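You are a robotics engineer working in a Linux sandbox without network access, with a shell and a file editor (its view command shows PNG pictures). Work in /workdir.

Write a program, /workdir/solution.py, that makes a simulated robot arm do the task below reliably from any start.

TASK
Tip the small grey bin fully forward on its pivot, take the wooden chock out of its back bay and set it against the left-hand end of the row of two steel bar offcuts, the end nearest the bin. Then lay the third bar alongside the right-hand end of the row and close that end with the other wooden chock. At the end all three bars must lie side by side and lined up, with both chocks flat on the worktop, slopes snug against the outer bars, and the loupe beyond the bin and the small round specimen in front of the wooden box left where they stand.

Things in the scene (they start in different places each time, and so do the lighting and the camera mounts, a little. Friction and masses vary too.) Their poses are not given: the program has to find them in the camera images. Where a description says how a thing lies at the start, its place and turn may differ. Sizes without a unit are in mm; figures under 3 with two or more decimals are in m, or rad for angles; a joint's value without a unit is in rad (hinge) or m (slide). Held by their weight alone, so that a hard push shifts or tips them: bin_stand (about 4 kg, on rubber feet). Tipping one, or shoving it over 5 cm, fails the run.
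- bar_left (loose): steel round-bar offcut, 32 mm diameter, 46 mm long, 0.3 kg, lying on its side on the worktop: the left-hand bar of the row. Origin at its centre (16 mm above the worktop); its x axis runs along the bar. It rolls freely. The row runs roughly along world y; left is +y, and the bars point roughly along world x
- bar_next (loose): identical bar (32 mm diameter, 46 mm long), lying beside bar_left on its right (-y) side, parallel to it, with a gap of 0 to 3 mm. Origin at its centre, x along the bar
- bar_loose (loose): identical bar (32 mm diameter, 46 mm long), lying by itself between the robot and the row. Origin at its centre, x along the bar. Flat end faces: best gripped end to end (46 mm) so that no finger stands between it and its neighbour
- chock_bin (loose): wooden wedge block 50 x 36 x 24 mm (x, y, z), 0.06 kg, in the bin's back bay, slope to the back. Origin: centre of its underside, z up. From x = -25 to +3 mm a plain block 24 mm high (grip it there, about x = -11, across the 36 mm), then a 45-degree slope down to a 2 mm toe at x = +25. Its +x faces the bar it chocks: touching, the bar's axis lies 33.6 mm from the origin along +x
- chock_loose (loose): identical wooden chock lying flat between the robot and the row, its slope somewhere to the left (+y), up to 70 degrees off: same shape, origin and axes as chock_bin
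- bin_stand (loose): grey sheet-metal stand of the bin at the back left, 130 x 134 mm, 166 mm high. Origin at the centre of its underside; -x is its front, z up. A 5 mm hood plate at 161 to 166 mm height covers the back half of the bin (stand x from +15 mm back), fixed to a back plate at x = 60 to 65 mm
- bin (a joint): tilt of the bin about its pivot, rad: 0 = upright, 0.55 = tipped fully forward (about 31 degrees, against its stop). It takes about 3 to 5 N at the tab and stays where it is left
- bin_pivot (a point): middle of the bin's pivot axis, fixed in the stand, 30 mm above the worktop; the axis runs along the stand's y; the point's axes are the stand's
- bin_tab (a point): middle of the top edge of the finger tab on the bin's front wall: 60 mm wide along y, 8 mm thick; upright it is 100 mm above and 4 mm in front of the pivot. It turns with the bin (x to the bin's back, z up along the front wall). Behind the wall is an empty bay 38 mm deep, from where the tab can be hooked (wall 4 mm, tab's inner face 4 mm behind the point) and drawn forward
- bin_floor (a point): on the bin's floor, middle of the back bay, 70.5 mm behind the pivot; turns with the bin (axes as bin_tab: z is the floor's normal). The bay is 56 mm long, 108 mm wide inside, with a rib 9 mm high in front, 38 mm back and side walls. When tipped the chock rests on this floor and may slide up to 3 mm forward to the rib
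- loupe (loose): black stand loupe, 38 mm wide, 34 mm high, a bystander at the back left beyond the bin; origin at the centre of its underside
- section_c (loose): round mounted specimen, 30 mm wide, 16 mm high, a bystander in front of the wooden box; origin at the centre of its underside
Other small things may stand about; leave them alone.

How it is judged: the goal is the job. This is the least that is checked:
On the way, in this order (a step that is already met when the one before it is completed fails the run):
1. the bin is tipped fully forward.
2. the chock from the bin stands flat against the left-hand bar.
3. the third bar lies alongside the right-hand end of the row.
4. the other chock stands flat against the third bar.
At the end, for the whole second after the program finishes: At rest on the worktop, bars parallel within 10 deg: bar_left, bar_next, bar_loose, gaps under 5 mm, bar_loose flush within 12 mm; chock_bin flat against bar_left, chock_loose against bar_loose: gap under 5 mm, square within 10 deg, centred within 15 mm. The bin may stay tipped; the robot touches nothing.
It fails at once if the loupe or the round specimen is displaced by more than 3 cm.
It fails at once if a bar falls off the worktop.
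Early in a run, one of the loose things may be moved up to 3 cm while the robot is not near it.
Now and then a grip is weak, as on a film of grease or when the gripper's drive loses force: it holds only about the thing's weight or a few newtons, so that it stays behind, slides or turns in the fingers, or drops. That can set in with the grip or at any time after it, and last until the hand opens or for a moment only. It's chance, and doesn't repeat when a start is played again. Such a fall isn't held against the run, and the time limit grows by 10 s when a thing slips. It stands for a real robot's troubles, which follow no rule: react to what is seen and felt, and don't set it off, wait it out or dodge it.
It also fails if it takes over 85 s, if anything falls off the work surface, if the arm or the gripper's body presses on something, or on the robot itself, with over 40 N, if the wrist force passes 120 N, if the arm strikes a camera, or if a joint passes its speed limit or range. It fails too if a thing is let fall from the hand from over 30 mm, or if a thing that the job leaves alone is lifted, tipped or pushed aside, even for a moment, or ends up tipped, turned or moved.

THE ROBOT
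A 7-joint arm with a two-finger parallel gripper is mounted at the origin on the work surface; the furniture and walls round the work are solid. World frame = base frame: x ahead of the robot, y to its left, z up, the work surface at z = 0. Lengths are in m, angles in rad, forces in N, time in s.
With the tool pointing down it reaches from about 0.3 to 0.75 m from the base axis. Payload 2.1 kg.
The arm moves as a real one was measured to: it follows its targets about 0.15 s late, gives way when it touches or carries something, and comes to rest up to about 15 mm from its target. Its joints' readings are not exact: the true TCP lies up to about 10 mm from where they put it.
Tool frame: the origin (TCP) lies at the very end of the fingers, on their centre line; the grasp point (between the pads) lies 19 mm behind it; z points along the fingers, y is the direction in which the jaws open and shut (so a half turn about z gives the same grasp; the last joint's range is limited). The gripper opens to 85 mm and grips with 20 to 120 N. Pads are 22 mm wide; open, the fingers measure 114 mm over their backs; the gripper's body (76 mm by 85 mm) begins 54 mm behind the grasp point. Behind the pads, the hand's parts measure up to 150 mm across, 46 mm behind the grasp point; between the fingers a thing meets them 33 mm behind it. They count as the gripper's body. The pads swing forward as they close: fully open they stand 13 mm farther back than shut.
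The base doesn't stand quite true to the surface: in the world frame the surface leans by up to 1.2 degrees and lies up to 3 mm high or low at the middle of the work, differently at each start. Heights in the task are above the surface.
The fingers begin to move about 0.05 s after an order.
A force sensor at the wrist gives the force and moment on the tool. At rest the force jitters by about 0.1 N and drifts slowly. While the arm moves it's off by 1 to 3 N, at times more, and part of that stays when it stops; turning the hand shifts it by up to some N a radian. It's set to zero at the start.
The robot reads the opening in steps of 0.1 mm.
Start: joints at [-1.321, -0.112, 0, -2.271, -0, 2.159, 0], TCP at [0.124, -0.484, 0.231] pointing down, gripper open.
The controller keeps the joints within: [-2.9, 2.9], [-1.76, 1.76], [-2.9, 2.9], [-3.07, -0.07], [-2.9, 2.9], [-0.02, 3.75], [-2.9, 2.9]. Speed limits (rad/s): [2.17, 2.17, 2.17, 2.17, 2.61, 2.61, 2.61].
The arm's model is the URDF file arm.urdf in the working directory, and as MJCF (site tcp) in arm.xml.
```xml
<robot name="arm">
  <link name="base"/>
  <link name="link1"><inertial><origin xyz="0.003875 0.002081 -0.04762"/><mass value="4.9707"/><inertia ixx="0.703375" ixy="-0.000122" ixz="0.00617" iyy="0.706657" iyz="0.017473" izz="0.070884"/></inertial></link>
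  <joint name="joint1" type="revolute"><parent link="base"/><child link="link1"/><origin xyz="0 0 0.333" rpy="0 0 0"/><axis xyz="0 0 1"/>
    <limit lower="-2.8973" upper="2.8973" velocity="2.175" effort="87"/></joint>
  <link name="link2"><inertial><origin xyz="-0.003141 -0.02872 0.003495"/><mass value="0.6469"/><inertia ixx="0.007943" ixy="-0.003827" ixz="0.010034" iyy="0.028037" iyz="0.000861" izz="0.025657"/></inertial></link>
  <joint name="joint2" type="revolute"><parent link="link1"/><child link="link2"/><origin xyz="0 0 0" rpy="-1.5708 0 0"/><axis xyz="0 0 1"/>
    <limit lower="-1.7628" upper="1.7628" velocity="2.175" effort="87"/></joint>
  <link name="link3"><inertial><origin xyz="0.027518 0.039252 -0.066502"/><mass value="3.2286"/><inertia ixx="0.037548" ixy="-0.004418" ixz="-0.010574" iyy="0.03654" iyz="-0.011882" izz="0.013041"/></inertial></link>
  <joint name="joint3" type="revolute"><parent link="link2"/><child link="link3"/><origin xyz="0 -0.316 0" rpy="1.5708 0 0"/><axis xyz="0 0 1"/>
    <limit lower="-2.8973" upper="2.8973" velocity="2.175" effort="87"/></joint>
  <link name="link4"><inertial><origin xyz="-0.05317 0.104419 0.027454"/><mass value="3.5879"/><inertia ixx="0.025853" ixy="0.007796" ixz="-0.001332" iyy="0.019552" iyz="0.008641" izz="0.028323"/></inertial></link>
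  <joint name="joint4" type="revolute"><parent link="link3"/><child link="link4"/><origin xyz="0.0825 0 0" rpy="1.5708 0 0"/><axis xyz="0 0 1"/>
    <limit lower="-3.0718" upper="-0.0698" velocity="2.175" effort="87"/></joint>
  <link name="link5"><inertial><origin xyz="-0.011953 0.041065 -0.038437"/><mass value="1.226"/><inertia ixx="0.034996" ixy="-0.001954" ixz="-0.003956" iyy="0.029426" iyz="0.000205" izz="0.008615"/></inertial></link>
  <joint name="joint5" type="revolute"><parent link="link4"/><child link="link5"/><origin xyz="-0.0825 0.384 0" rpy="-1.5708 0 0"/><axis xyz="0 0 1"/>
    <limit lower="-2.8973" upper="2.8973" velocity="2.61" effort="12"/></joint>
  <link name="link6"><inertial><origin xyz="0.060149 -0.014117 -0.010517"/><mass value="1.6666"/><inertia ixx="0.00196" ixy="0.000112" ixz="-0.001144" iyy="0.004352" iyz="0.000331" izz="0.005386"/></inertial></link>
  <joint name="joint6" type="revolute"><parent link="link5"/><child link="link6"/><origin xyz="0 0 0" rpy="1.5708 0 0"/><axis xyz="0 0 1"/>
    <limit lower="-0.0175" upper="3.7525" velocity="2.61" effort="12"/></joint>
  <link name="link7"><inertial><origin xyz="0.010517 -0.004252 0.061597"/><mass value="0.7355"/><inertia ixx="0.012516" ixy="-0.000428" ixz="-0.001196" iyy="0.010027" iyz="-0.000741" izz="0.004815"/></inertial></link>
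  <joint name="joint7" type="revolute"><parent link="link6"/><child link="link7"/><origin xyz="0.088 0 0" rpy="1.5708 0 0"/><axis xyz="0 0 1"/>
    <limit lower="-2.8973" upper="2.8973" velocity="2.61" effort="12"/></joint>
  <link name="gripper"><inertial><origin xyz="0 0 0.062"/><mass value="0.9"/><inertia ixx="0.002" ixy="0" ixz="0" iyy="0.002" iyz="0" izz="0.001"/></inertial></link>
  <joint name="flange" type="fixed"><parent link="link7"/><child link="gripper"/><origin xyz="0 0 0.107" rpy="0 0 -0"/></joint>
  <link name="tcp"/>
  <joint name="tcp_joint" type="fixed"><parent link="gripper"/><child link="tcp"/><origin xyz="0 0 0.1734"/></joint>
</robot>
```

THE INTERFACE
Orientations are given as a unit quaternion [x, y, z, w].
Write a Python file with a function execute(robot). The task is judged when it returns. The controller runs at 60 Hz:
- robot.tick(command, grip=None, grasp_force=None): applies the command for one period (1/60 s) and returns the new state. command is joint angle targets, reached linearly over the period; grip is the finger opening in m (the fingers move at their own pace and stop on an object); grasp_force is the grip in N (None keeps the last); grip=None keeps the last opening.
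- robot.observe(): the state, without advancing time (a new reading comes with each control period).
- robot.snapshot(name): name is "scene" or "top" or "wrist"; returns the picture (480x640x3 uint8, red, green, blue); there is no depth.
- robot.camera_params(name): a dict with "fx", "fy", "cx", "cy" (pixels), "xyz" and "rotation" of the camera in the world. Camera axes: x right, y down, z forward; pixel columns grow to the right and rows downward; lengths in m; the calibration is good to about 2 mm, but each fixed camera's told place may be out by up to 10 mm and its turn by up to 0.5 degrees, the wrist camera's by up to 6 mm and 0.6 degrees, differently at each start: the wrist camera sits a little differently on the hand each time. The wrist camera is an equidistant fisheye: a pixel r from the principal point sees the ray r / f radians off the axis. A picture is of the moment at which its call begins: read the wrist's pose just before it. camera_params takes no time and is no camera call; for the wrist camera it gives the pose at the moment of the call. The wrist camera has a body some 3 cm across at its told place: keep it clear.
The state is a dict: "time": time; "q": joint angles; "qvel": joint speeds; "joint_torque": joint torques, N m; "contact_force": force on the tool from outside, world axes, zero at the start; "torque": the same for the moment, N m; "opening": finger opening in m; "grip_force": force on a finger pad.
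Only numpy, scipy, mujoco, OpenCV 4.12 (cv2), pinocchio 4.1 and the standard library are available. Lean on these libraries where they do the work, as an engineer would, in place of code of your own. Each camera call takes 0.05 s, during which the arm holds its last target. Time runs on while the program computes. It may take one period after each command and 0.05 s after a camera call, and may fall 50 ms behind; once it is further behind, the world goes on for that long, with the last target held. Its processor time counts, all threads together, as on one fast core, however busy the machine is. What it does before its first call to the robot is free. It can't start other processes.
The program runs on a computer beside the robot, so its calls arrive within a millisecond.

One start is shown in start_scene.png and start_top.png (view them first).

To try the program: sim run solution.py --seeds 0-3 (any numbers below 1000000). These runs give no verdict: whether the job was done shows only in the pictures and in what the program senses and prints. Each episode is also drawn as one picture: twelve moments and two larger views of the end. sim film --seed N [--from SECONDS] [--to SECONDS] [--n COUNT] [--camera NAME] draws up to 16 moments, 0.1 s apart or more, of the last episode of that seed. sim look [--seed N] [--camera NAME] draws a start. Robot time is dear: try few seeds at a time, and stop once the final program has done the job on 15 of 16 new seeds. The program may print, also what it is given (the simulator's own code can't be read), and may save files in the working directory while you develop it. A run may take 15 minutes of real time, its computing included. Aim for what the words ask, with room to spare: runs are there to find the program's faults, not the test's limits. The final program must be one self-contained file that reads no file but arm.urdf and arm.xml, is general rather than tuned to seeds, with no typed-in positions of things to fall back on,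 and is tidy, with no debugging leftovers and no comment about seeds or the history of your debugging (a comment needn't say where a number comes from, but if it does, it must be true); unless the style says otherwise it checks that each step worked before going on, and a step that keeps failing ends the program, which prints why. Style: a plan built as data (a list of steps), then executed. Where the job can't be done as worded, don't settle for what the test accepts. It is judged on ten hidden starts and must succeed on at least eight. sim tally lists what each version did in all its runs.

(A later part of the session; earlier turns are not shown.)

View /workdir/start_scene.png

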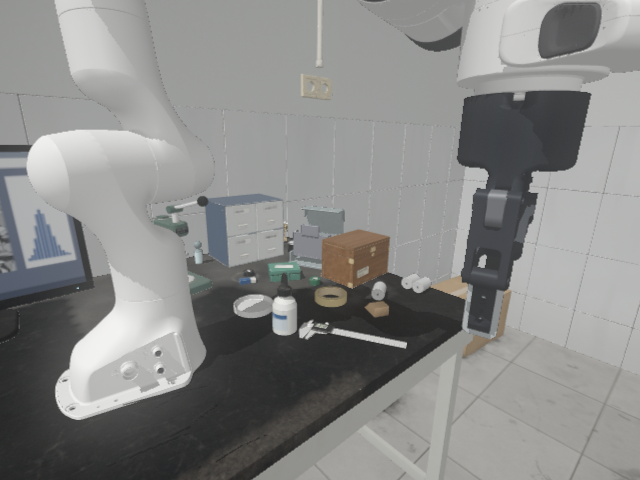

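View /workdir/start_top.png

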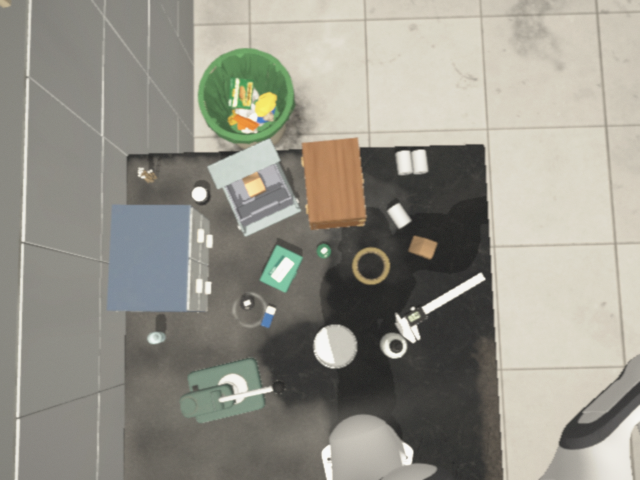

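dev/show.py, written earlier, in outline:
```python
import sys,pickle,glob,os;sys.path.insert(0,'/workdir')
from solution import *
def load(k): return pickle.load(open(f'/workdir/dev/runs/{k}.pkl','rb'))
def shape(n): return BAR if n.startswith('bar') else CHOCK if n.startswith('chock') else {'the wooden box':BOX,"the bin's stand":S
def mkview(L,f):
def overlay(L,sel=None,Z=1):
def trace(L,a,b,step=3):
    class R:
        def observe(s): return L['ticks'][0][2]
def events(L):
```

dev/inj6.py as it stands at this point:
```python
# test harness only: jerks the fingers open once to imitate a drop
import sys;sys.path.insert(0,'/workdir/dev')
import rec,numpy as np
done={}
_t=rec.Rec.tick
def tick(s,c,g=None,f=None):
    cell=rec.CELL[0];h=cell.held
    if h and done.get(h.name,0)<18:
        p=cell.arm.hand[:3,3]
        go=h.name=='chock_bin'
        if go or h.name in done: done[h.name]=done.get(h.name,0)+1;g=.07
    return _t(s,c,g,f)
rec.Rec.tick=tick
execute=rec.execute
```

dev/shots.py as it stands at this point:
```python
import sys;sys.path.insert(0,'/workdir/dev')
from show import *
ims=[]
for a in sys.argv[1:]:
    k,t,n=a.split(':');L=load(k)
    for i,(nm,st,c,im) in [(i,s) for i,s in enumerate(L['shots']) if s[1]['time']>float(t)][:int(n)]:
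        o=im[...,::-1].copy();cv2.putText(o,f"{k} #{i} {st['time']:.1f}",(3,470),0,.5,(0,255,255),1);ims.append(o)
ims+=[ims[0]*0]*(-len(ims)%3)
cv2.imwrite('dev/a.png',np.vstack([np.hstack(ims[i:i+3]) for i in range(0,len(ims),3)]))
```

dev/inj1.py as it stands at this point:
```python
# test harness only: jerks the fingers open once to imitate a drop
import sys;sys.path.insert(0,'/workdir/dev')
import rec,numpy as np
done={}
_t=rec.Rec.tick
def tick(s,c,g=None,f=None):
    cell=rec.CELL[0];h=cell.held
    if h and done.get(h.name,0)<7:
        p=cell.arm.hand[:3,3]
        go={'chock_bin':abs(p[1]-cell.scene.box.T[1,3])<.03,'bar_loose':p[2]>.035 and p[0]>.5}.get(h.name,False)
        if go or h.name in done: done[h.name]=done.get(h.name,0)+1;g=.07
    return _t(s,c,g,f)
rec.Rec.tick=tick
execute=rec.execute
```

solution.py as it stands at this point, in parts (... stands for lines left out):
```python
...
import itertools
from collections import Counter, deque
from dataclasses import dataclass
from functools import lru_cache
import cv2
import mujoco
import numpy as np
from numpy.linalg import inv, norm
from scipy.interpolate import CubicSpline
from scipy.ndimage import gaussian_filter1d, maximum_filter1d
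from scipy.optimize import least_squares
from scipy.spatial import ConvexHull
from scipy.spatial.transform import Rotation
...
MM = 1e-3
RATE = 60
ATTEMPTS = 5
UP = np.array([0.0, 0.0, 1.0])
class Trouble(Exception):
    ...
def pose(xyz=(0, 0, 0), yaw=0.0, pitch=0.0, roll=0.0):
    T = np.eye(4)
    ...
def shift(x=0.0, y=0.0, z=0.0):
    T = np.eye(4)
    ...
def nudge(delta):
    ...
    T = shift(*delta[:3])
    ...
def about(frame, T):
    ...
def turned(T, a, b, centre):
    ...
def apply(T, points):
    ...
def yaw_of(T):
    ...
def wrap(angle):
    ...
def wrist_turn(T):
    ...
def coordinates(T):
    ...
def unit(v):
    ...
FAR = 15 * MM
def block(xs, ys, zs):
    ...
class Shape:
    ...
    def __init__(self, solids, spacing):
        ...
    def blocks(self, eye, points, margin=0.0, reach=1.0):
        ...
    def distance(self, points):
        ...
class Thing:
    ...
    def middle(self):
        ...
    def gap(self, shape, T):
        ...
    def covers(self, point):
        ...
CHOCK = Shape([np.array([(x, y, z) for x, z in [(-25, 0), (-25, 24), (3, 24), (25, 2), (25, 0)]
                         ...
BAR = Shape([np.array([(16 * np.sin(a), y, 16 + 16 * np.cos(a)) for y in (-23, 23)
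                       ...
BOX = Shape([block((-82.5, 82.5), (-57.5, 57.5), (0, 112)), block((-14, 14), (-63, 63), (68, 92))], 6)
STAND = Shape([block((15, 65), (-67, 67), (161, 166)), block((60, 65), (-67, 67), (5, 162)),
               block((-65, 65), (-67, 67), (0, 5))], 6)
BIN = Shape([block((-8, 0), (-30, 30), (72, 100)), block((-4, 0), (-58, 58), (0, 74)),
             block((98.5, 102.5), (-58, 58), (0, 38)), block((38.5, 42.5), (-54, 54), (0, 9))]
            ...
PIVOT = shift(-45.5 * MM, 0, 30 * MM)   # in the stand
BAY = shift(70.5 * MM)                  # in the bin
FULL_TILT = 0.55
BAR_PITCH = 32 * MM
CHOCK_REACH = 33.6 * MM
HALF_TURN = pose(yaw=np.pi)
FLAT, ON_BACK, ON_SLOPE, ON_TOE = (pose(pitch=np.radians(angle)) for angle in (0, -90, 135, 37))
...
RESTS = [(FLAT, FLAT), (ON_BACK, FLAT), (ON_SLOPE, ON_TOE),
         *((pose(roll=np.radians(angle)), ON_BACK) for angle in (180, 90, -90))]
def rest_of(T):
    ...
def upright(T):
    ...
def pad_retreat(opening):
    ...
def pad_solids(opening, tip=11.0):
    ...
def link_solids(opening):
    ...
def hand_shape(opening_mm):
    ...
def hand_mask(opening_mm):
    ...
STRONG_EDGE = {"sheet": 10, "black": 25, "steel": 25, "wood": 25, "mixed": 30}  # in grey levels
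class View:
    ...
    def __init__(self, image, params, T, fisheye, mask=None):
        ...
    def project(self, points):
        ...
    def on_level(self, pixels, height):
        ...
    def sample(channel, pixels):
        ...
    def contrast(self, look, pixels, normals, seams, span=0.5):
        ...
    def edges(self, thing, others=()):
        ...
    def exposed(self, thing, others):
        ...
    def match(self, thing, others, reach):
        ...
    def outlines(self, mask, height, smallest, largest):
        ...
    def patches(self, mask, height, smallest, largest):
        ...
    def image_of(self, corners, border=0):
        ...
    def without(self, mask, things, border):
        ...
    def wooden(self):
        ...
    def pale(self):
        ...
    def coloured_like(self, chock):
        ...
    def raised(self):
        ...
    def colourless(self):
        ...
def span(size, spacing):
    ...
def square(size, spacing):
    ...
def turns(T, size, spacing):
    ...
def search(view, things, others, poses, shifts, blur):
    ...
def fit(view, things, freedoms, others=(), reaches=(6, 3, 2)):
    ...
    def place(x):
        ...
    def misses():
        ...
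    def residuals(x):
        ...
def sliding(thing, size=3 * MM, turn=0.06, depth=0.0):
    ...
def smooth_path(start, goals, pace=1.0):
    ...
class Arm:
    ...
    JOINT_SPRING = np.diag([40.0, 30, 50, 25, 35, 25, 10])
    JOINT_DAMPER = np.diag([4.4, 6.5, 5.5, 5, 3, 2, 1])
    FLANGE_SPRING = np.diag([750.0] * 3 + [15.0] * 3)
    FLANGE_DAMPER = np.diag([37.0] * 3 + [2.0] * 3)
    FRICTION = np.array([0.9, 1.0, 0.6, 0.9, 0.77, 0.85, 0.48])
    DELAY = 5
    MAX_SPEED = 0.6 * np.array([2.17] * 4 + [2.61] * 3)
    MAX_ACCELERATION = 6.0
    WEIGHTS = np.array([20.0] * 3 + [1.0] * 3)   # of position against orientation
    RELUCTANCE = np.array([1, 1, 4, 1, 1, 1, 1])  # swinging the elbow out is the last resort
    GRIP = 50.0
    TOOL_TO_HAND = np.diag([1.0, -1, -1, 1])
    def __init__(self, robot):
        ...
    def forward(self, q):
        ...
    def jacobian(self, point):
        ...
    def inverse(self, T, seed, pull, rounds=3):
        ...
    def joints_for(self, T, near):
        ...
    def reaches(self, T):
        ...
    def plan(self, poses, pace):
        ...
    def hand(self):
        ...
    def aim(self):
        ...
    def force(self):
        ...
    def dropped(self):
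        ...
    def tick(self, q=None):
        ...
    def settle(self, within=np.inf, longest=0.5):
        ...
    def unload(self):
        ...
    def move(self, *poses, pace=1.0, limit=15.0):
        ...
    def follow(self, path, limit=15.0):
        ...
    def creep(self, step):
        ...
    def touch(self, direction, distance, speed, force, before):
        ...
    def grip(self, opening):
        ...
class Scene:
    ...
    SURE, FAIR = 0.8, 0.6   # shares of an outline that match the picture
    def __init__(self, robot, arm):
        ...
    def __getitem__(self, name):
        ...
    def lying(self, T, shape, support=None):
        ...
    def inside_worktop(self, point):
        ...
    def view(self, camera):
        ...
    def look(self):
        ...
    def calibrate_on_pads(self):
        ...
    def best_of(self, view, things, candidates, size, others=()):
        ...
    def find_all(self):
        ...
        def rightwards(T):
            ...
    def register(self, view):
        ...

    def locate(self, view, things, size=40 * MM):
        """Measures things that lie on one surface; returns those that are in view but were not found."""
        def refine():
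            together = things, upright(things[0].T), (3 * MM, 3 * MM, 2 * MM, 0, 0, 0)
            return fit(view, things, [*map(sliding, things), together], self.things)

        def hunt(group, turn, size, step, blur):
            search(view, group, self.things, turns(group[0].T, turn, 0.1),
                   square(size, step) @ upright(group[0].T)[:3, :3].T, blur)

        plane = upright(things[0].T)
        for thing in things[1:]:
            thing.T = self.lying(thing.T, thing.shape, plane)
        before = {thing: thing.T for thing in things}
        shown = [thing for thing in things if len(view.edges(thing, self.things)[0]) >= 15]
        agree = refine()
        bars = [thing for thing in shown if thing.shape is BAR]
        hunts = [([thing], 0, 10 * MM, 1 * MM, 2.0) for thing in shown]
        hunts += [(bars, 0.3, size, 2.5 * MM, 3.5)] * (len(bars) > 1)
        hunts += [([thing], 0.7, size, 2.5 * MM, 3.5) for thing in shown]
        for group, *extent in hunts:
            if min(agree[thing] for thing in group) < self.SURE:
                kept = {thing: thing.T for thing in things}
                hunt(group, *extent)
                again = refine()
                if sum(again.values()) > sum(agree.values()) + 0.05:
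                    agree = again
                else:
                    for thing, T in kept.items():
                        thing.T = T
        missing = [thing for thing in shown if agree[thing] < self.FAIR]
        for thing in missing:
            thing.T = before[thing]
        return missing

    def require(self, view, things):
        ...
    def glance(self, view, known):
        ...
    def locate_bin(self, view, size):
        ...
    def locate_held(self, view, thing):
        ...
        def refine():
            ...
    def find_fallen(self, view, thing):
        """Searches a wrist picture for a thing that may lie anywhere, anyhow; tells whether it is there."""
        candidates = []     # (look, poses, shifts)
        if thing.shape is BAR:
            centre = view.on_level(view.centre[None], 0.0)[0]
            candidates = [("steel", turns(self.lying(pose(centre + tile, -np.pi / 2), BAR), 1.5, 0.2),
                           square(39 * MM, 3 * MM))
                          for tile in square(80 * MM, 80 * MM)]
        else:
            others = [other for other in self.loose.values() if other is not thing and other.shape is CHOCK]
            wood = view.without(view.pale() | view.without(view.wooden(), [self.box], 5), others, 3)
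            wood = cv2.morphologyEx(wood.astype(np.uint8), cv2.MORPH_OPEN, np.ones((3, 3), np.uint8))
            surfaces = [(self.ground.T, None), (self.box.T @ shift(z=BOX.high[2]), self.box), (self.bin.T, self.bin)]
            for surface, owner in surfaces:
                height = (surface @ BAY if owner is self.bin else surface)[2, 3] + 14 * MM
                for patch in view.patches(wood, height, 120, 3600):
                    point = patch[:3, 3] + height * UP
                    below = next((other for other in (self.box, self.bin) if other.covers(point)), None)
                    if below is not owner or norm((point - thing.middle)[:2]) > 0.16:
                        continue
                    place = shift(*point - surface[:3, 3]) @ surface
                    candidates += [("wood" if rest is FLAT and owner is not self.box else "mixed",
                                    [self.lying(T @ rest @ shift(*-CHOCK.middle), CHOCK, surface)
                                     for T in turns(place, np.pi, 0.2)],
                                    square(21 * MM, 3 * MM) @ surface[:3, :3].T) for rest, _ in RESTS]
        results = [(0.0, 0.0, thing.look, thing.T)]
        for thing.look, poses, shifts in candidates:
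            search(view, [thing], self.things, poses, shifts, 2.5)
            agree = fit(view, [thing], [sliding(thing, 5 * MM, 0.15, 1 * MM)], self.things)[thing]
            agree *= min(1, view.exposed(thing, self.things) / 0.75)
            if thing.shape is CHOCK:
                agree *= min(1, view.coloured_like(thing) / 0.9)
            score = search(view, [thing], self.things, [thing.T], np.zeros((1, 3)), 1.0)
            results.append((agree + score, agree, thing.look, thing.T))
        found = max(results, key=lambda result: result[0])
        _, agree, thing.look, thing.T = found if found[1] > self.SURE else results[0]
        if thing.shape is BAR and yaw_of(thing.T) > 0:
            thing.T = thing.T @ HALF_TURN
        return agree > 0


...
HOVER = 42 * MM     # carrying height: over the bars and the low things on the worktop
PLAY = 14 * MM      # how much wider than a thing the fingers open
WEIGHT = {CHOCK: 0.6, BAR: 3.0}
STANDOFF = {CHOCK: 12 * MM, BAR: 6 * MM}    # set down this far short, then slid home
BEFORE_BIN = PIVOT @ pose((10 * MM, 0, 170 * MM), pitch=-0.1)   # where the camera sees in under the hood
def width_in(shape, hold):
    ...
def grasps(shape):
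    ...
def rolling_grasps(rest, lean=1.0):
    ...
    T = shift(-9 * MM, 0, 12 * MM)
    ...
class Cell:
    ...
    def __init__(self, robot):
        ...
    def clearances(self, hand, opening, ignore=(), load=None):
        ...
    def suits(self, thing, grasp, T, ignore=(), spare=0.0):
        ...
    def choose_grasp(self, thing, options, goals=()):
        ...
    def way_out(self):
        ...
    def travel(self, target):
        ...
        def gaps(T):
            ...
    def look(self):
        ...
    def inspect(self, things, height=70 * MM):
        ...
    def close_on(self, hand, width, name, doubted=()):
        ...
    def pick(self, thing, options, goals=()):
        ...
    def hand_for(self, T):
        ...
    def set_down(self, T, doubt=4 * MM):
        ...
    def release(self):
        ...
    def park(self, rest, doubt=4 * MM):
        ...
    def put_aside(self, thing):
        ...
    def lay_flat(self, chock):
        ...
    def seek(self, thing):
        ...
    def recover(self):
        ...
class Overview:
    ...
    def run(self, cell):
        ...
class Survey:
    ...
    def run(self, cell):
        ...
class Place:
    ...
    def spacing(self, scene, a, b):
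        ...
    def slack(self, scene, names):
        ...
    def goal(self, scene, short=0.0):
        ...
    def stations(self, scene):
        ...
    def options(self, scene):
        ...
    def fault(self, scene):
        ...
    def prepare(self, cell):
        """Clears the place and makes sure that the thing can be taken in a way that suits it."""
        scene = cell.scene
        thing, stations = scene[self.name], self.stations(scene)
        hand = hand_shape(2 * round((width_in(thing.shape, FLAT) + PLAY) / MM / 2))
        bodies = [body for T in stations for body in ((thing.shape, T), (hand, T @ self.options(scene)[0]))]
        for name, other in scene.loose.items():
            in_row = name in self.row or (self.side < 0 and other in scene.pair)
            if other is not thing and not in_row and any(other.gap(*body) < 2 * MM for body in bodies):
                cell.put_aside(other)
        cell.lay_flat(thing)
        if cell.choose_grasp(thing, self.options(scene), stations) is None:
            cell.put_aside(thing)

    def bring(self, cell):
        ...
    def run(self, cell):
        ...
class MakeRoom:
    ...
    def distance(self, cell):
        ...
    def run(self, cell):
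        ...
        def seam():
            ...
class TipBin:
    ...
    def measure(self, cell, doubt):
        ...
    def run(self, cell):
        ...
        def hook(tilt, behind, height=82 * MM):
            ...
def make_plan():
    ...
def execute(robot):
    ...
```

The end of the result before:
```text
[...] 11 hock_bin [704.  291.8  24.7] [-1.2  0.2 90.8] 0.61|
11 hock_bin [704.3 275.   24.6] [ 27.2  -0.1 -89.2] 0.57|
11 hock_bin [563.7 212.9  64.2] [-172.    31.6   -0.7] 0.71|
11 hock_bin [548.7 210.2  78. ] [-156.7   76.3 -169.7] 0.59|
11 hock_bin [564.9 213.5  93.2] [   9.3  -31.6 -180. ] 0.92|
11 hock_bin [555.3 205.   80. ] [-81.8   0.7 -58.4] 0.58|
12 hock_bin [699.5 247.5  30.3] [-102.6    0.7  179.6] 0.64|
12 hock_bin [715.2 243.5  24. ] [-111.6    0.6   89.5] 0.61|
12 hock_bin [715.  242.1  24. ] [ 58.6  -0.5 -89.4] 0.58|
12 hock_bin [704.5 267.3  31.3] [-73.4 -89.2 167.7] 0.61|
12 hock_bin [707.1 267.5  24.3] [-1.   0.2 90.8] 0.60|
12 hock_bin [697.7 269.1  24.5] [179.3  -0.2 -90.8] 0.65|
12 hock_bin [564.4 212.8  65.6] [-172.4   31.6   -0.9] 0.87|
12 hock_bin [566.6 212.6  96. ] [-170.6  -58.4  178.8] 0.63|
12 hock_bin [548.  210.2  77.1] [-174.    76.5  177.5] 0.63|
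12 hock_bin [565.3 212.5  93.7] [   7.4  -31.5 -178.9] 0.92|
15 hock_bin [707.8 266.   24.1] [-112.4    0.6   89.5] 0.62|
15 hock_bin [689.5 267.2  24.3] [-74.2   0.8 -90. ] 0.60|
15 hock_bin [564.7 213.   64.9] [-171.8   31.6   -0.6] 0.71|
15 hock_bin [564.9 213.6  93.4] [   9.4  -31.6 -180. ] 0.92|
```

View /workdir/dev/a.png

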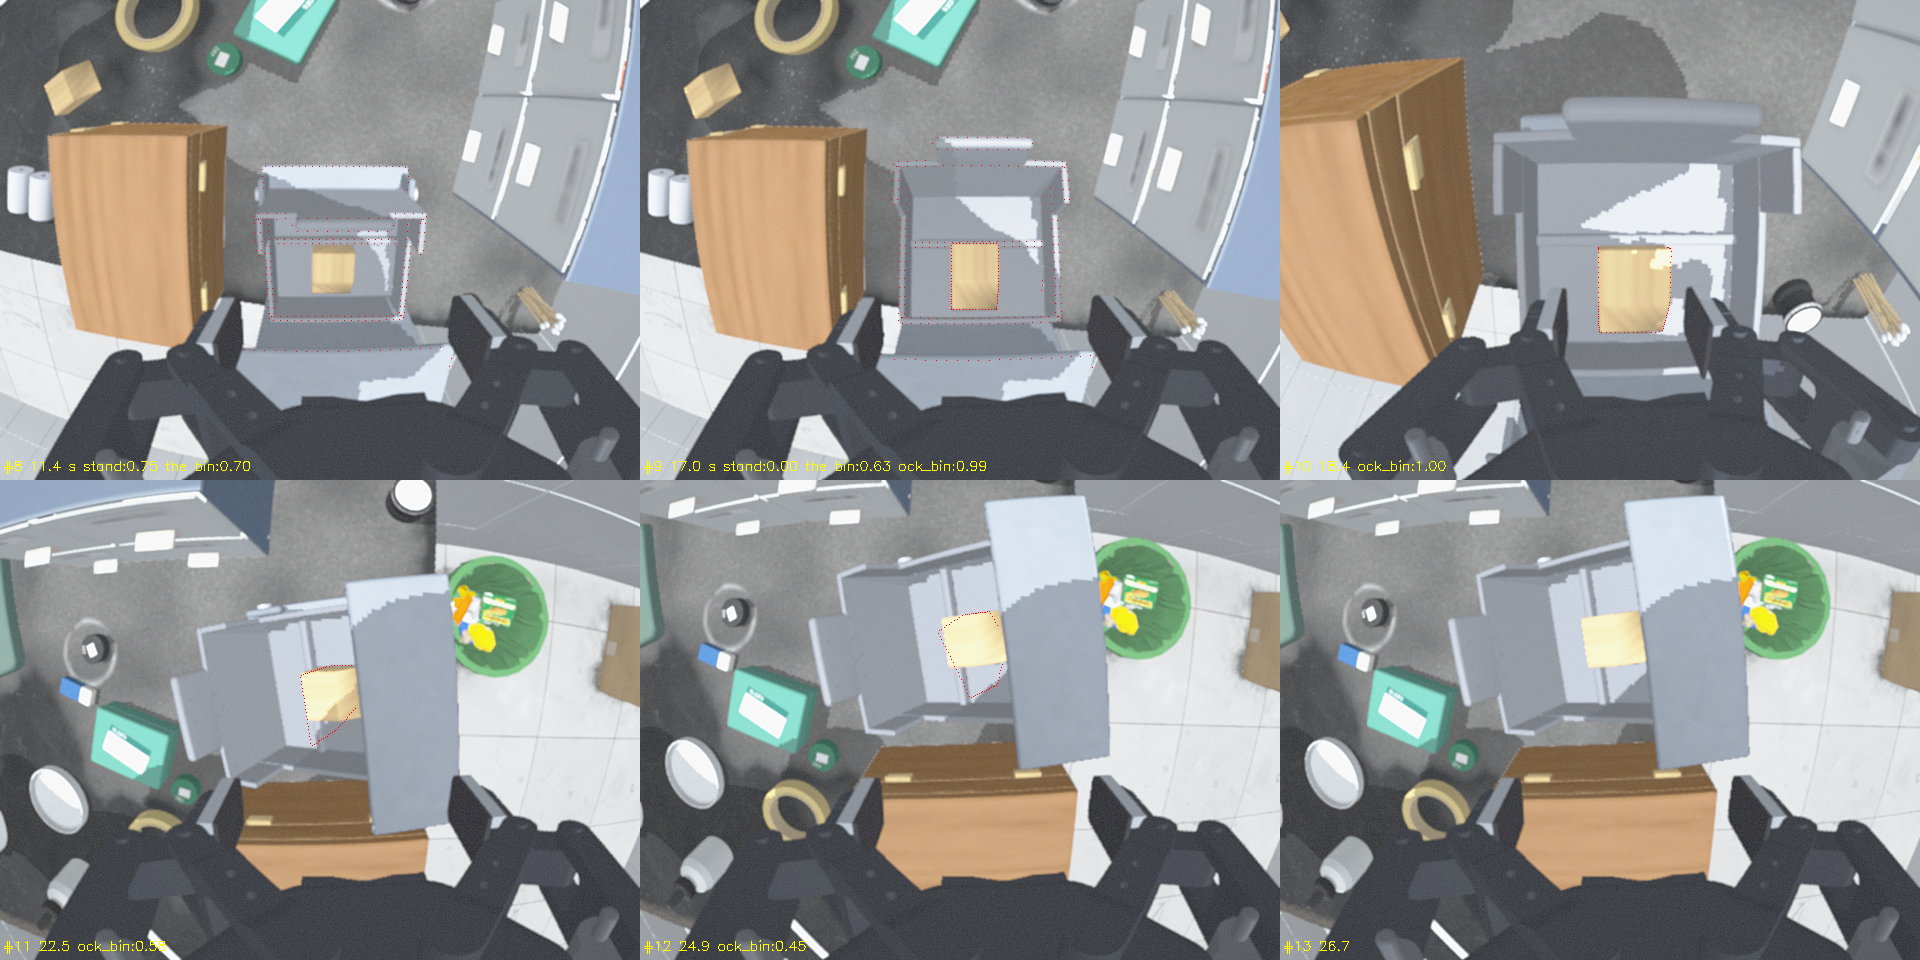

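```bash
cd /workdir && python3 - <<'E'
s=open('solution.py').read()
def rep(a,b,n=1):
    global s
    assert s.count(a)==n,(s.count(a),a)
    s=s.replace(a,b)
rep('''        def hunt(group, turn, size, step, blur):
            search(view, group, self.things, turns(group[0].T, turn, 0.1),
                   square(size, step) @ upright(group[0].T)[:3, :3].T, blur)
''','''        def hunt(group, turn, size, step, blur, facing=FLAT):
            plane = upright(group[0].T)
            search(view, group, self.things, turns(about(plane, facing) @ group[0].T, turn, 0.1),
                   square(size, step) @ plane[:3, :3].T, blur)
''')
rep('''        for group, *extent in hunts:
''','''        if len(things) == 1:    # from straight above, a chock looks much the same both ways round
            hunts += [([thing], 0.2, 25 * MM, 2 * MM, 2.5, HALF_TURN) for thing in shown if thing.shape is CHOCK]
        for group, *extent in hunts:
''')
rep('''                    if below is not owner or norm((point - thing.middle)[:2]) > 0.16:
''','''                    far = norm((point - thing.middle)[:2]) > 0.16 or self.inside_worktop(point) < -20 * MM
                    if far or below is not owner:
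''')
open('solution.py','w').write(s)
E
cat > dev/t16.py <<'E'
import sys,time;sys.path.insert(0,'/workdir/dev')
from show import *
L=load('24966216')
for k in (14,):
    f=[f for f in L['fits'] if f['shot']==k][0];v=mkview(L,f);sc=Scene(None,None)
    for t in sc.things: t.T=f['poses'].get(t.name,t.T)
    c=sc['chock_bin'];print(c.T[:3,3]*1e3,np.degrees(yaw_of(c.T)),sc.locate(v,[c]),c.T[:3,3]*1e3,np.degrees(yaw_of(c.T)))
E
python3 dev/t16.py; python3 - <<'E'
s=open('/workdir/dev/inj1.py').read()
import re
s=re.sub(r"go=.*","go={'chock_bin':p[2]>.078,'bar_loose':p[2]>.04 and abs(np.linalg.inv(cell.scene['bar_left'].T)@np.r_[p,1])[1]<.03,'chock_loose':p[2]>.04 and np.linalg.norm(p-cell.source[:3,3])>.08}.get(h.name,False)",s)
open('/workdir/dev/inj7.py','w').write(s)
E
sim run dev/inj6.py --seeds 204; sim run dev/inj7.py --seeds 205,206
```

```text
[561.2 215.4  63.6] -171.19487879188273 [] [571.8 217.   68.2] 8.468158395443904
seed 204: ran (60.6 s, 1.72 s of it while the program computed)
  peaks (forces smoothed over 0.04 s; joint_speed as a share of its limit): {'wrist_N': 12.03, 'joint_speed': 0.59}
  printed:
    the row is slid 10 mm to the right
    20.9 s, trying to set the bin's chock against the left-hand bar: the load slipped out of the fingers
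    38.0 s, trying to lay the third bar alongside: the load slipped out of the fingers
    Done after 59.1 s.
    final bar_left:(0.0,0.0,0) bar_next:(32.0,0.4,-1) bar_loose:(63.5,0.3,0) chock_bin:(-34.0,0.9,1) chock_loose:(97.6,0.2,180) tilt [-0.003, 0.554] rot [-0.4  1.4 -0.2] fix [-1.   1.4  2.4]
    /workdir/dev/runs/25332331.pkl
seed 204 drawn, picture: /workdir/pics/film_40_204.png
1 run
seed 205: ran (53.48 s, 3.12 s of it while the program computed)
  peaks (forces smoothed over 0.04 s; joint_speed as a share of its limit): {'wrist_N': 12.43, 'joint_speed': 0.61}
  printed:
    16.2 s, trying to set the bin's chock against the left-hand bar: the load slipped out of the fingers
    31.8 s, trying to set the bin's chock against the left-hand bar: chock_bin is 8.8 mm from bar_left, 3.5 mm out of line and 0 degrees askew
    42.8 s, trying to lay the third bar alongside: the load slipped out of the fingers
    48.8 s, trying to close the row with the other chock: the load slipped out of the fingers
    50.7 s, trying to close the row with the other chock: there is no room to grasp chock_loose
    51.2 s, trying to close the row with the other chock: there is no room to grasp chock_loose
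    51.6 s, trying to close the row with the other chock: there is no room to grasp chock_loose
    52.0 s, trying to close the row with the other chock: there is no room to grasp chock_loose
    Stopped: could not close the row with the other chock in 5 attempts.
    final bar_left:(-0.0,-0.0,0) bar_next:(32.7,-0.1,-0) bar_loose:(64.2,-4.4,-0) chock_bin:(-34.2,0.4,0) chock_loose:(48.3,-46.7,-179) tilt [-0.001, 0.545] rot [-0.7  1.3  0.4] fix [ 4.   2.7 -1.6]
    /workdir/dev/runs/25578786.pkl
seed 206: ran (82.03 s, 3.49 s of it while the program computed)
  peaks (forces smoothed over 0.04 s; joint_speed as a share of its limit): {'wrist_N': 12.3, 'joint_speed': 0.6}
  printed:
    16.1 s, trying to set the bin's chock against the left-hand bar: the load slipped out of the fingers
    24.9 s, trying to set the bin's chock against the left-hand bar: chock_bin cannot be made out between the fingers
    46.0 s, trying to lay the third bar alongside: the load slipped out of the fingers
    49.3 s, trying to lay the third bar alongside: bar_loose is not where it was expected
    68.3 s, trying to close the row with the other chock: the load slipped out of the fingers
    Done after 80.2 s.
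    final bar_left:(0.0,0.0,-0) bar_next:(32.3,1.7,0) bar_loose:(64.4,1.0,-1) chock_bin:(-33.5,-0.7,-0) chock_loose:(98.5,0.6,179) tilt [0.009, 0.571] rot [-0.5  1.4  0.2] fix [2.6 0.2 2.5]
    /workdir/dev/runs/25710050.pkl
seed 205 drawn, picture: /workdir/pics/film_42_205.png
seed 206 drawn, picture: /workdir/pics/film_42_206.png
2 run
```

```bash
cd /workdir && grep -n "def put_aside" -A8 solution.py; grep -n "def close_on" -A14 solution.py; grep -n "GRIP" solution.py; python3 dev/show.py 25710050 f | awk '$1>=9 && $1<14' | cut -c1-110 | tail -14; python3 dev/shots.py 25578786:48.8:2 25710050:21:4
```

View /workdir/dev/a.png

```text
1198:    def put_aside(self, thing):
1199-        """Moves a thing to a free spot, facing the way it will in the row."""
1200-        self.pick(thing, grasps(thing.shape))
1201-        self.park(HALF_TURN if thing.name == "chock_loose" else FLAT)
1202-        print(f"{thing.name} has been put aside")
1203-
1204-    def lay_flat(self, chock):
1205-        """Rolls a chock that has tumbled back onto its underside, about a quarter turn at a time."""
1206-        while rest_of(chock.T)[0] is not FLAT:
1115:    def close_on(self, hand, width, name, doubted=()):
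1116-        """Goes down to `hand` and closes the fingers on something of that width; if not, `doubted` are lost."""
1117-        arm = self.arm
1118-        arm.move(hand @ shift(z=HOVER - 8 * MM), hand, pace=0.55, limit=8.0)
1119-        arm.settle(1 * MM)
1120-        if abs(arm.grip(0.0) - width) > 3 * MM:
1121-            self.scene.lost.update(doubted)
1122-            raise Trouble(f"the fingers did not close on {name}")
1123-        if arm.state["grip_force"] < arm.GRIP / 3:
1124-            raise Trouble(f"the grip on {name} is weak")
1125-
1126-    def pick(self, thing, options, goals=()):
1127-        """Takes the thing with the first of the grasps `options` that also suits the poses `goals`."""
1128-        arm, scene = self.arm, self.scene
1129-        for looks in range(4):
537:    GRIP = 50.0
650:        self.state = self.robot.tick(q + 0.5 * error + np.linalg.solve(spring, torque), self.opening, self.GRIP)
651:        if self.state["grip_force"] > self.GRIP / 3 and not self.dropped:
1123:        if arm.state["grip_force"] < arm.GRIP / 3:
9 hock_bin [541.9 219.1  66.7] [ 24.7 -31.8   0.1] 0.03|
9 hock_bin [537.  207.9  60.8] [ 25.8 -31.8  -0.4] 0.25|
9 hock_bin [514.5 197.2  50.8] [ 25.6 -31.8  -0.3] 0.81|
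10 hock_bin [512.9 194.8  49.9] [ 25.7 -31.8  -0.4] 0.35|
10 hock_bin [514.4 191.7  49.8] [ 24.8 -31.8   0.1] 0.86|
11 hock_bin [ 607.7 -198.8   57.8] [-93.6 -34.7  -0.6] 0.46|
11 hock_bin [ 609.3 -194.5   63.6] [  79.5  -85.6 -173.4] 0.44|
12 hock_bin [ 521.8 -180.8    1.2] [-96.    0.4  -0.4] 0.35|
12 hock_bin [ 524.1 -182.    -2. ] [-103.3    0.3   -0.4] 1.00|
13 hock_bin [ 607.7 -191.6   44.4] [-94.1   0.2  -0.3] 0.98|
13 bar_left [ 613.5 -111.9    2.1] [-94.    0.4  -0.3] 0.98| bar_next [ 613.4 -146.7    1.9] [-93.4   0.4  -0.
13 ar_loose [ 451.4 -226.1   -0. ] [-125.4    0.1   -0.5] 1.00|
13 ck_loose [435.9 -83.9  -1.5] [57.6 -0.2  0.5] 0.93|
```

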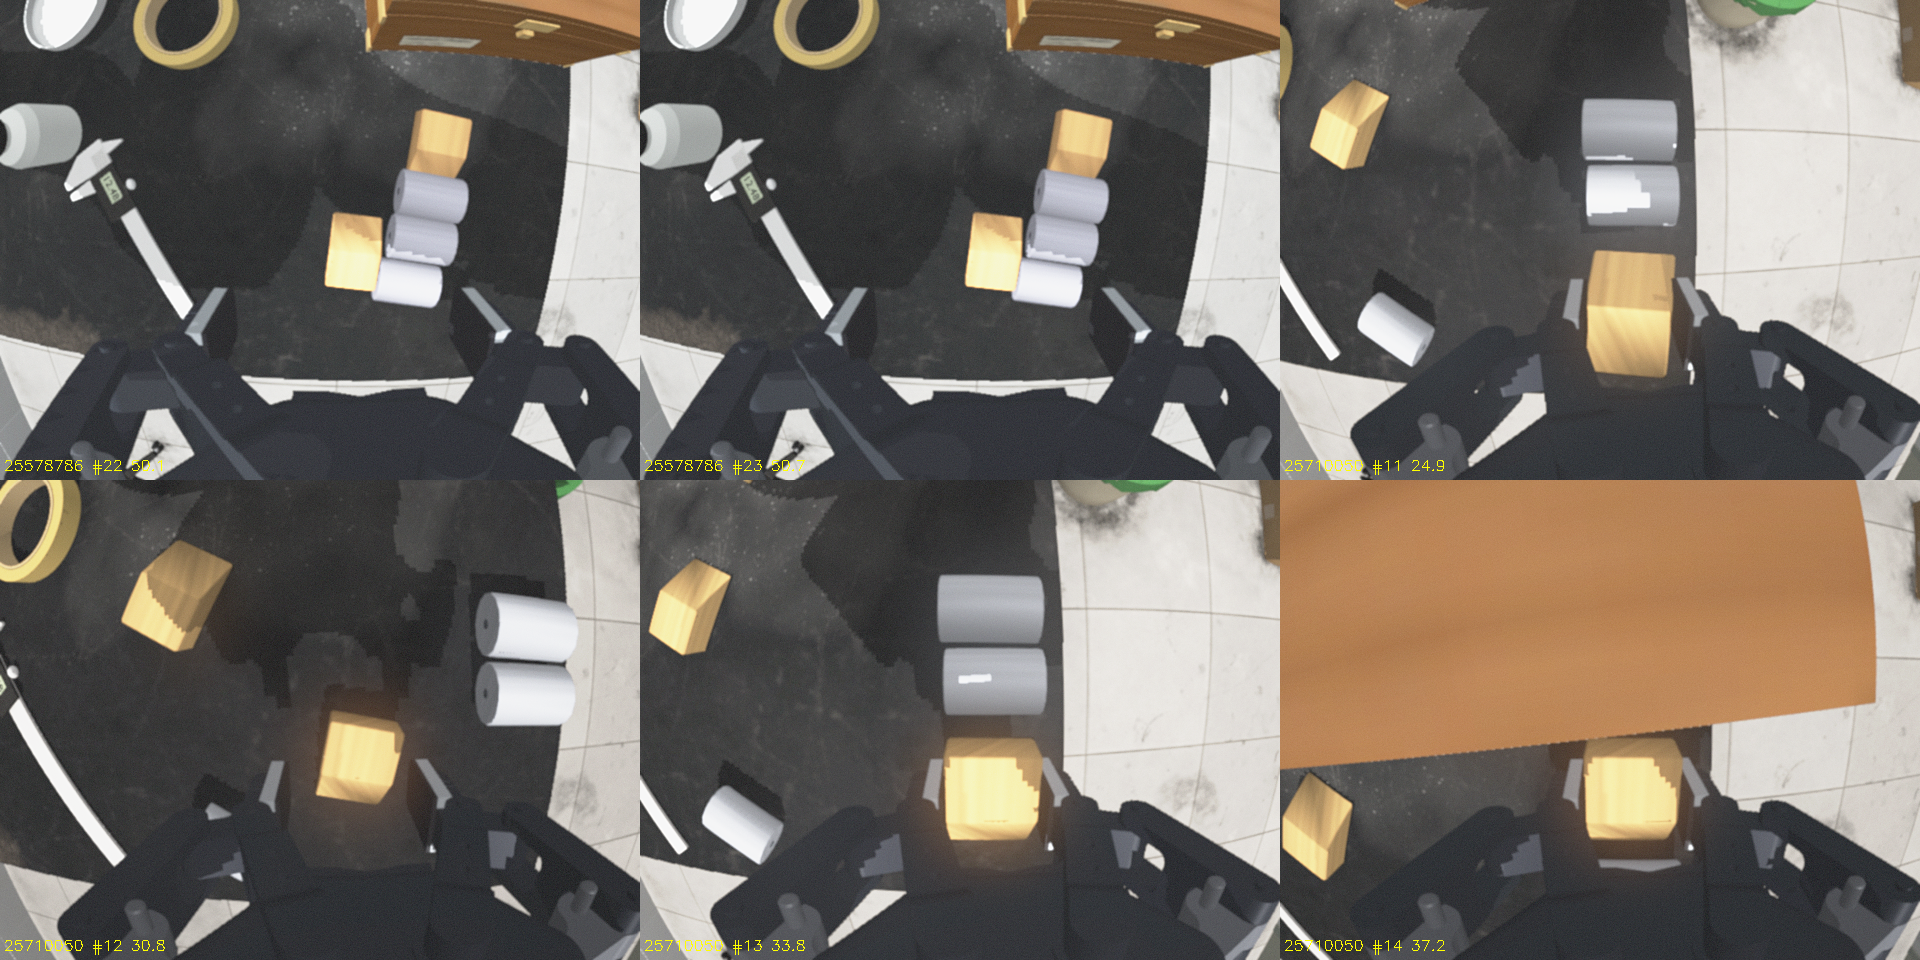

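```bash
cd /workdir && python3 - <<'E'
s=open('solution.py').read()
def rep(a,b,n=1):
    global s
    assert s.count(a)==n,(s.count(a),a)
    s=s.replace(a,b)
rep('''    def put_aside(self, thing):
        """Moves a thing to a free spot, facing the way it will in the row."""
''','''    def draw_clear(self, chock):
        """Pinches a hemmed-in chock lengthwise and drags it to where the pads have room at its sides."""
        arm, start = self.arm, chock.T
        length = 48 * MM    # from its back to where the pad's tip meets the slope
        others = [other for other in [*self.scene.things, *self.scene.clutter] if other is not chock]
        pinches = [pose((-MM, 0, 4.5 * MM - pad_retreat(length)), yaw) for yaw in (np.pi / 2, -np.pi / 2)]
        for reach, heading, pinch in itertools.product((20 * MM, 35 * MM), np.arange(8) * np.pi / 4, pinches):
            way = [start @ shift(d * np.cos(heading), d * np.sin(heading)) for d in np.linspace(0, reach, 5)]
            if (all(self.suits(chock, pinch, T, spare=-1.5 * MM) for T in way)
                    and all(other.gap(CHOCK, T) > MM for other in others for T in way[1:])
                    and any(self.suits(chock, grasp, way[-1], spare=3 * MM) for grasp in grasps(CHOCK)[:2])
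                    and self.scene.inside_worktop(way[-1][:3, 3]) > 25 * MM):
                break
        else:
            raise Trouble(f"there is no room to grasp {chock.name} or to draw it clear")
        arm.opening = length + PLAY
        self.travel(start @ pinch @ shift(z=HOVER))
        self.scene.require(self.look(), [chock])
        self.close_on(chock.T @ pinch, length, chock.name, [chock])
        slide = shift(*(way[-1] - start)[:3, 3])
        arm.move(slide @ arm.aim, pace=0.3)
        arm.settle(1 * MM)
        arm.grip(length + PLAY)
        chock.T = slide @ chock.T
        print(f"{chock.name} has been drawn clear")

    def put_aside(self, thing):
        """Moves a thing to a free spot, facing the way it will in the row."""
''')
rep('''        cell.lay_flat(thing)
''','''        cell.lay_flat(thing)
        if thing.shape is CHOCK and cell.choose_grasp(thing, grasps(CHOCK)) is None:
            cell.draw_clear(thing)
''')
open('solution.py','w').write(s)
s=open('dev/inj7.py').read()
import re
s=re.sub(r"go=\{.*'chock_loose':","go={'chock_loose':",s)
open('dev/inj8.py','w').write(s)
E
grep -n "go=" dev/inj8.py; sim run dev/inj8.py --seeds 205
```

```text
10:        go={'chock_loose':p[2]>.04 and np.linalg.norm(p-cell.source[:3,3])>.08}.get(h.name,False)
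seed 205: ran (58.92 s, 2.95 s of it while the program computed)
  peaks (forces smoothed over 0.04 s; joint_speed as a share of its limit): {'wrist_N': 31.98, 'joint_speed': 0.61}
  printed:
    40.6 s, trying to close the row with the other chock: the load slipped out of the fingers
    46.3 s, trying to close the row with the other chock: the fingers did not close on chock_loose
    52.9 s, trying to close the row with the other chock: the fingers did not close on chock_loose
    56.3 s, trying to have the second bar beside the first: there is no room to grasp bar_loose
    56.6 s, trying to have the second bar beside the first: there is no room to grasp bar_loose
    57.0 s, trying to have the second bar beside the first: there is no room to grasp bar_loose
    57.2 s, trying to have the second bar beside the first: there is no room to grasp bar_loose
    57.5 s, trying to have the second bar beside the first: there is no room to grasp bar_loose
    Stopped: could not have the second bar beside the first in 5 attempts.
    final bar_left:(0.0,0.0,-0) bar_next:(32.3,7.6,0) bar_loose:(64.0,-0.5,-1) chock_bin:(-34.0,0.6,0) chock_loose:(55.1,-35.9,180) tilt [0.003, 0.554] rot [-0.7  1.3  0.4] fix [ 4.   2.7 -1.6]
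    /workdir/dev/runs/26496748.pkl
seed 205 drawn, picture: /workdir/pics/film_43_205.png
1 run
```

```bash
cd /workdir && python3 dev/show.py 26496748 t 45.7 46.8 2;  python3 dev/shots.py 26496748:40.6:6
```

View /workdir/dev/a.png

```text
45.70 [ 477.6 -158.2    7. ] err [-0.1  0.4 -3.7] F [-0.5  1.1 -0.7] op 62.1 gf 0.0
45.73 [ 477.6 -158.2    4.9] err [-0.1  0.4 -2.6] F [ 0.3  1.2 -1.1] op 62.1 gf 0.0
45.77 [ 477.7 -158.2    3.5] err [-0.2  0.4 -1.6] F [-0.   0.4 -0.3] op 62.1 gf 0.0
45.80 [ 477.7 -158.2    2.5] err [-0.2  0.4 -0.8] F [-0.1  0.2 -0.5] op 62.1 gf 0.0
45.83 [ 477.6 -158.2    2. ] err [-0.1  0.4 -0.4] F [-0.2  0.  -0.7] op 62.1 gf 0.0
45.87 [ 477.7 -158.2    2. ] err [-0.1  0.4 -0.4] F [-0.5  0.3 -0.1] op 62.1 gf 0.0
45.90 [ 477.6 -158.2    2. ] err [-0.1  0.4 -0.4] F [-0.1  0.3  0.6] op 62.1 gf 0.0
45.93 [ 477.7 -158.2    2. ] err [-0.1  0.5 -0.3] F [-0.3  0.4  0.1] op 62.1 gf 0.0
45.97 [ 477.7 -158.2    2. ] err [-0.1  0.5 -0.4] F [0.1 0.2 0.6] op 62.1 gf 0.0
46.00 [ 477.6 -158.2    2. ] err [-0.1  0.5 -0.3] F [-0.3  0.2 -0.1] op 62.1 gf 0.0
46.03 [ 477.6 -158.2    2. ] err [-0.1  0.4 -0.4] F [0.1 0.3 0.3] op 62.1 gf 0.0
46.07 [ 477.7 -158.2    2. ] err [-0.1  0.4 -0.4] F [-0.   0.5  0. ] op 58.5 gf 0.0
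46.10 [ 477.6 -158.2    2. ] err [-0.1  0.4 -0.3] F [-0.1  0.3  0.2] op 53.8 gf 0.0
46.13 [ 477.7 -158.1    2. ] err [-0.1  0.3 -0.3] F [-1.   1.7  6.6] op 48.8 gf 3.4
46.17 [ 478.4 -158.2    3. ] err [-0.9  0.5 -1.3] F [-4.8 -0.4 19. ] op 45.3 gf 46.9
46.20 [ 479.8 -158.8    5.2] err [-2.2  1.  -3.5] F [-3.5 -0.4 11.3] op 43.2 gf 46.8
46.23 [ 481.3 -159.3    7.7] err [-3.7  1.5 -6. ] F [-1.9 -0.   7.3] op 41.2 gf 46.2
46.27 [ 482.3 -159.7    9.6] err [-4.8  1.9 -7.9] F [ 1.1 -0.4  3.8] op 40.0 gf 44.7
46.30 [ 482.3 -159.6    9.7] err [-4.7  1.8 -8. ] F [ 1.1 -0.7  6.4] op 40.0 gf 47.0
46.33 [ 482.  -159.6    9.3] err [-4.5  1.8 -7.7] F [ 2.  -0.9 12.1] op 40.0 gf 49.6
46.37 [ 482.  -159.5    9.3] err [-4.5  1.7 -7.7] F [ 1.8 -1.  11.4] op 40.0 gf 49.3
46.40 [ 482.  -159.5    9.3] err [-4.5  1.7 -7.6] F [ 1.8 -1.1 11.9] op 40.0 gf 49.6
46.43 [ 482.  -159.5    9.3] err [-4.5  1.7 -7.6] F [ 1.9 -1.1 12.1] op 40.0 gf 49.8
46.47 [ 481.9 -159.5    9.2] err [-4.4  1.8 -7.6] F [ 1.9 -1.  12.7] op 40.0 gf 50.0
46.50 [ 482.  -159.5    9.2] err [-4.4  1.7 -7.5] F [ 2.  -1.1 13.2] op 40.0 gf 50.2
46.53 [ 481.9 -159.5    9.2] err [-4.4  1.7 -7.5] F [ 2.1 -1.2 13.8] op 40.0 gf 50.5
46.57 [ 481.9 -159.5    9.1] err [-4.3  1.7 -7.5] F [ 2.2 -1.3 14.2] op 40.0 gf 50.7
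46.60 [ 481.9 -159.5    9.1] err [-4.4  1.7 -7.5] F [ 2.2 -1.2 14.7] op 40.0 gf 50.9
46.63 [ 481.9 -159.5    9.1] err [-4.3  1.7 -7.4] F [ 2.2 -1.3 15.1] op 40.0 gf 51.1
46.67 [ 481.9 -159.5    9.1] err [-4.3  1.7 -7.4] F [ 2.2 -1.5 15.7] op 40.0 gf 51.4
46.70 [ 481.7 -159.4    8.9] err [-4.2  1.7 -7.3] F [ 0.7 -0.   8.7] op 41.5 gf 16.8
46.73 [ 480.3 -158.8    7.4] err [-2.7  1.1 -5.7] F [ 1.6 -0.6  3.2] op 45.9 gf 0.0
46.77 [ 477.4 -157.9    4.2] err [ 0.1  0.1 -2.5] F [0.1 0.2 0.7] op 50.7 gf 0.0
46.80 [ 474.2 -156.7    0.3] err [ 3.3 -1.1  1.4] F [-0.7  0.7  0. ] op 53.7 gf 0.0
```

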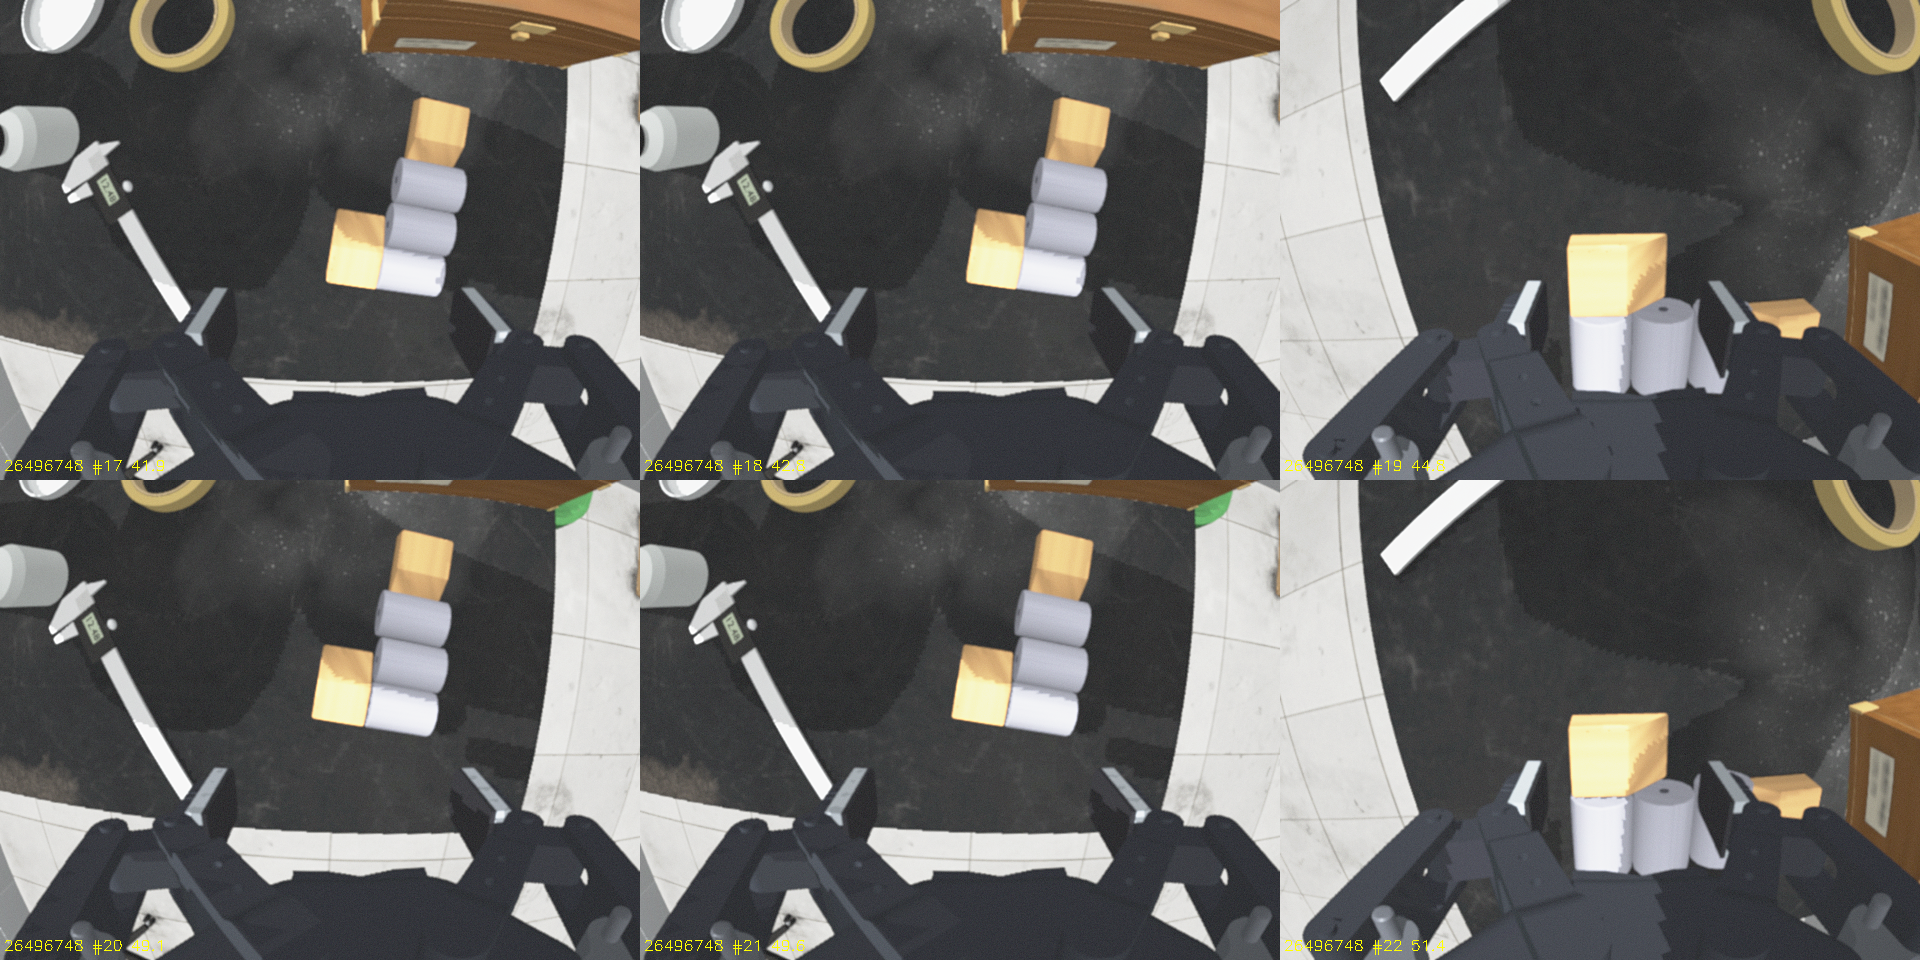

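```bash
cd /workdir && python3 - <<'E'
s=open('solution.py').read()
def rep(a,b,n=1):
    global s
    assert s.count(a)==n,(s.count(a),a)
    s=s.replace(a,b)
rep('''        self.close_on(chock.T @ pinch, length, chock.name, [chock])
''','''        self.descend(chock.T @ pinch)
        arm.grip(length - 4 * MM)   # lightly, or the pad would climb the slope
''')
rep('''        chock.T = slide @ chock.T
        print(f"{chock.name} has been drawn clear")
''','''        chock.T = slide @ chock.T
        self.travel(chock.T @ pinch @ shift(z=HOVER))
        self.scene.require(self.look(), [chock])
        if self.choose_grasp(chock, grasps(CHOCK)) is None:
            raise Trouble(f"{chock.name} did not come clear")
        print(f"{chock.name} has been drawn clear")
''')
rep('''    def close_on(self, hand''','''    def descend(self, hand):
        self.arm.move(hand @ shift(z=HOVER - 8 * MM), hand, pace=0.55, limit=8.0)
        self.arm.settle(1 * MM)

    def close_on(self, hand''')
rep('''        arm.move(hand @ shift(z=HOVER - 8 * MM), hand, pace=0.55, limit=8.0)
        arm.settle(1 * MM)
        if abs(''','''        self.descend(hand)
        if abs(''')
open('solution.py','w').write(s)
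E
sim run dev/inj8.py --seeds 205
```

```text
seed 205: ran (63.66 s, 1.57 s of it while the program computed)
  peaks (forces smoothed over 0.04 s; joint_speed as a share of its limit): {'wrist_N': 20.76, 'joint_speed': 0.61}
  printed:
    40.4 s, trying to close the row with the other chock: the load slipped out of the fingers
    chock_loose has been drawn clear
    52.3 s, trying to close the row with the other chock: the load slipped out of the fingers
    Done after 62.1 s.
    final bar_left:(-0.0,-0.0,-0) bar_next:(31.9,-0.0,0) bar_loose:(64.6,0.5,1) chock_bin:(-33.8,0.8,0) chock_loose:(98.4,1.7,-178) tilt [0.001, 0.55] rot [-0.7  1.3  0.4] fix [ 4.   2.7 -1.6]
    /workdir/dev/runs/26856996.pkl
seed 205 drawn, picture: /workdir/pics/film_44_205.png
1 run
```

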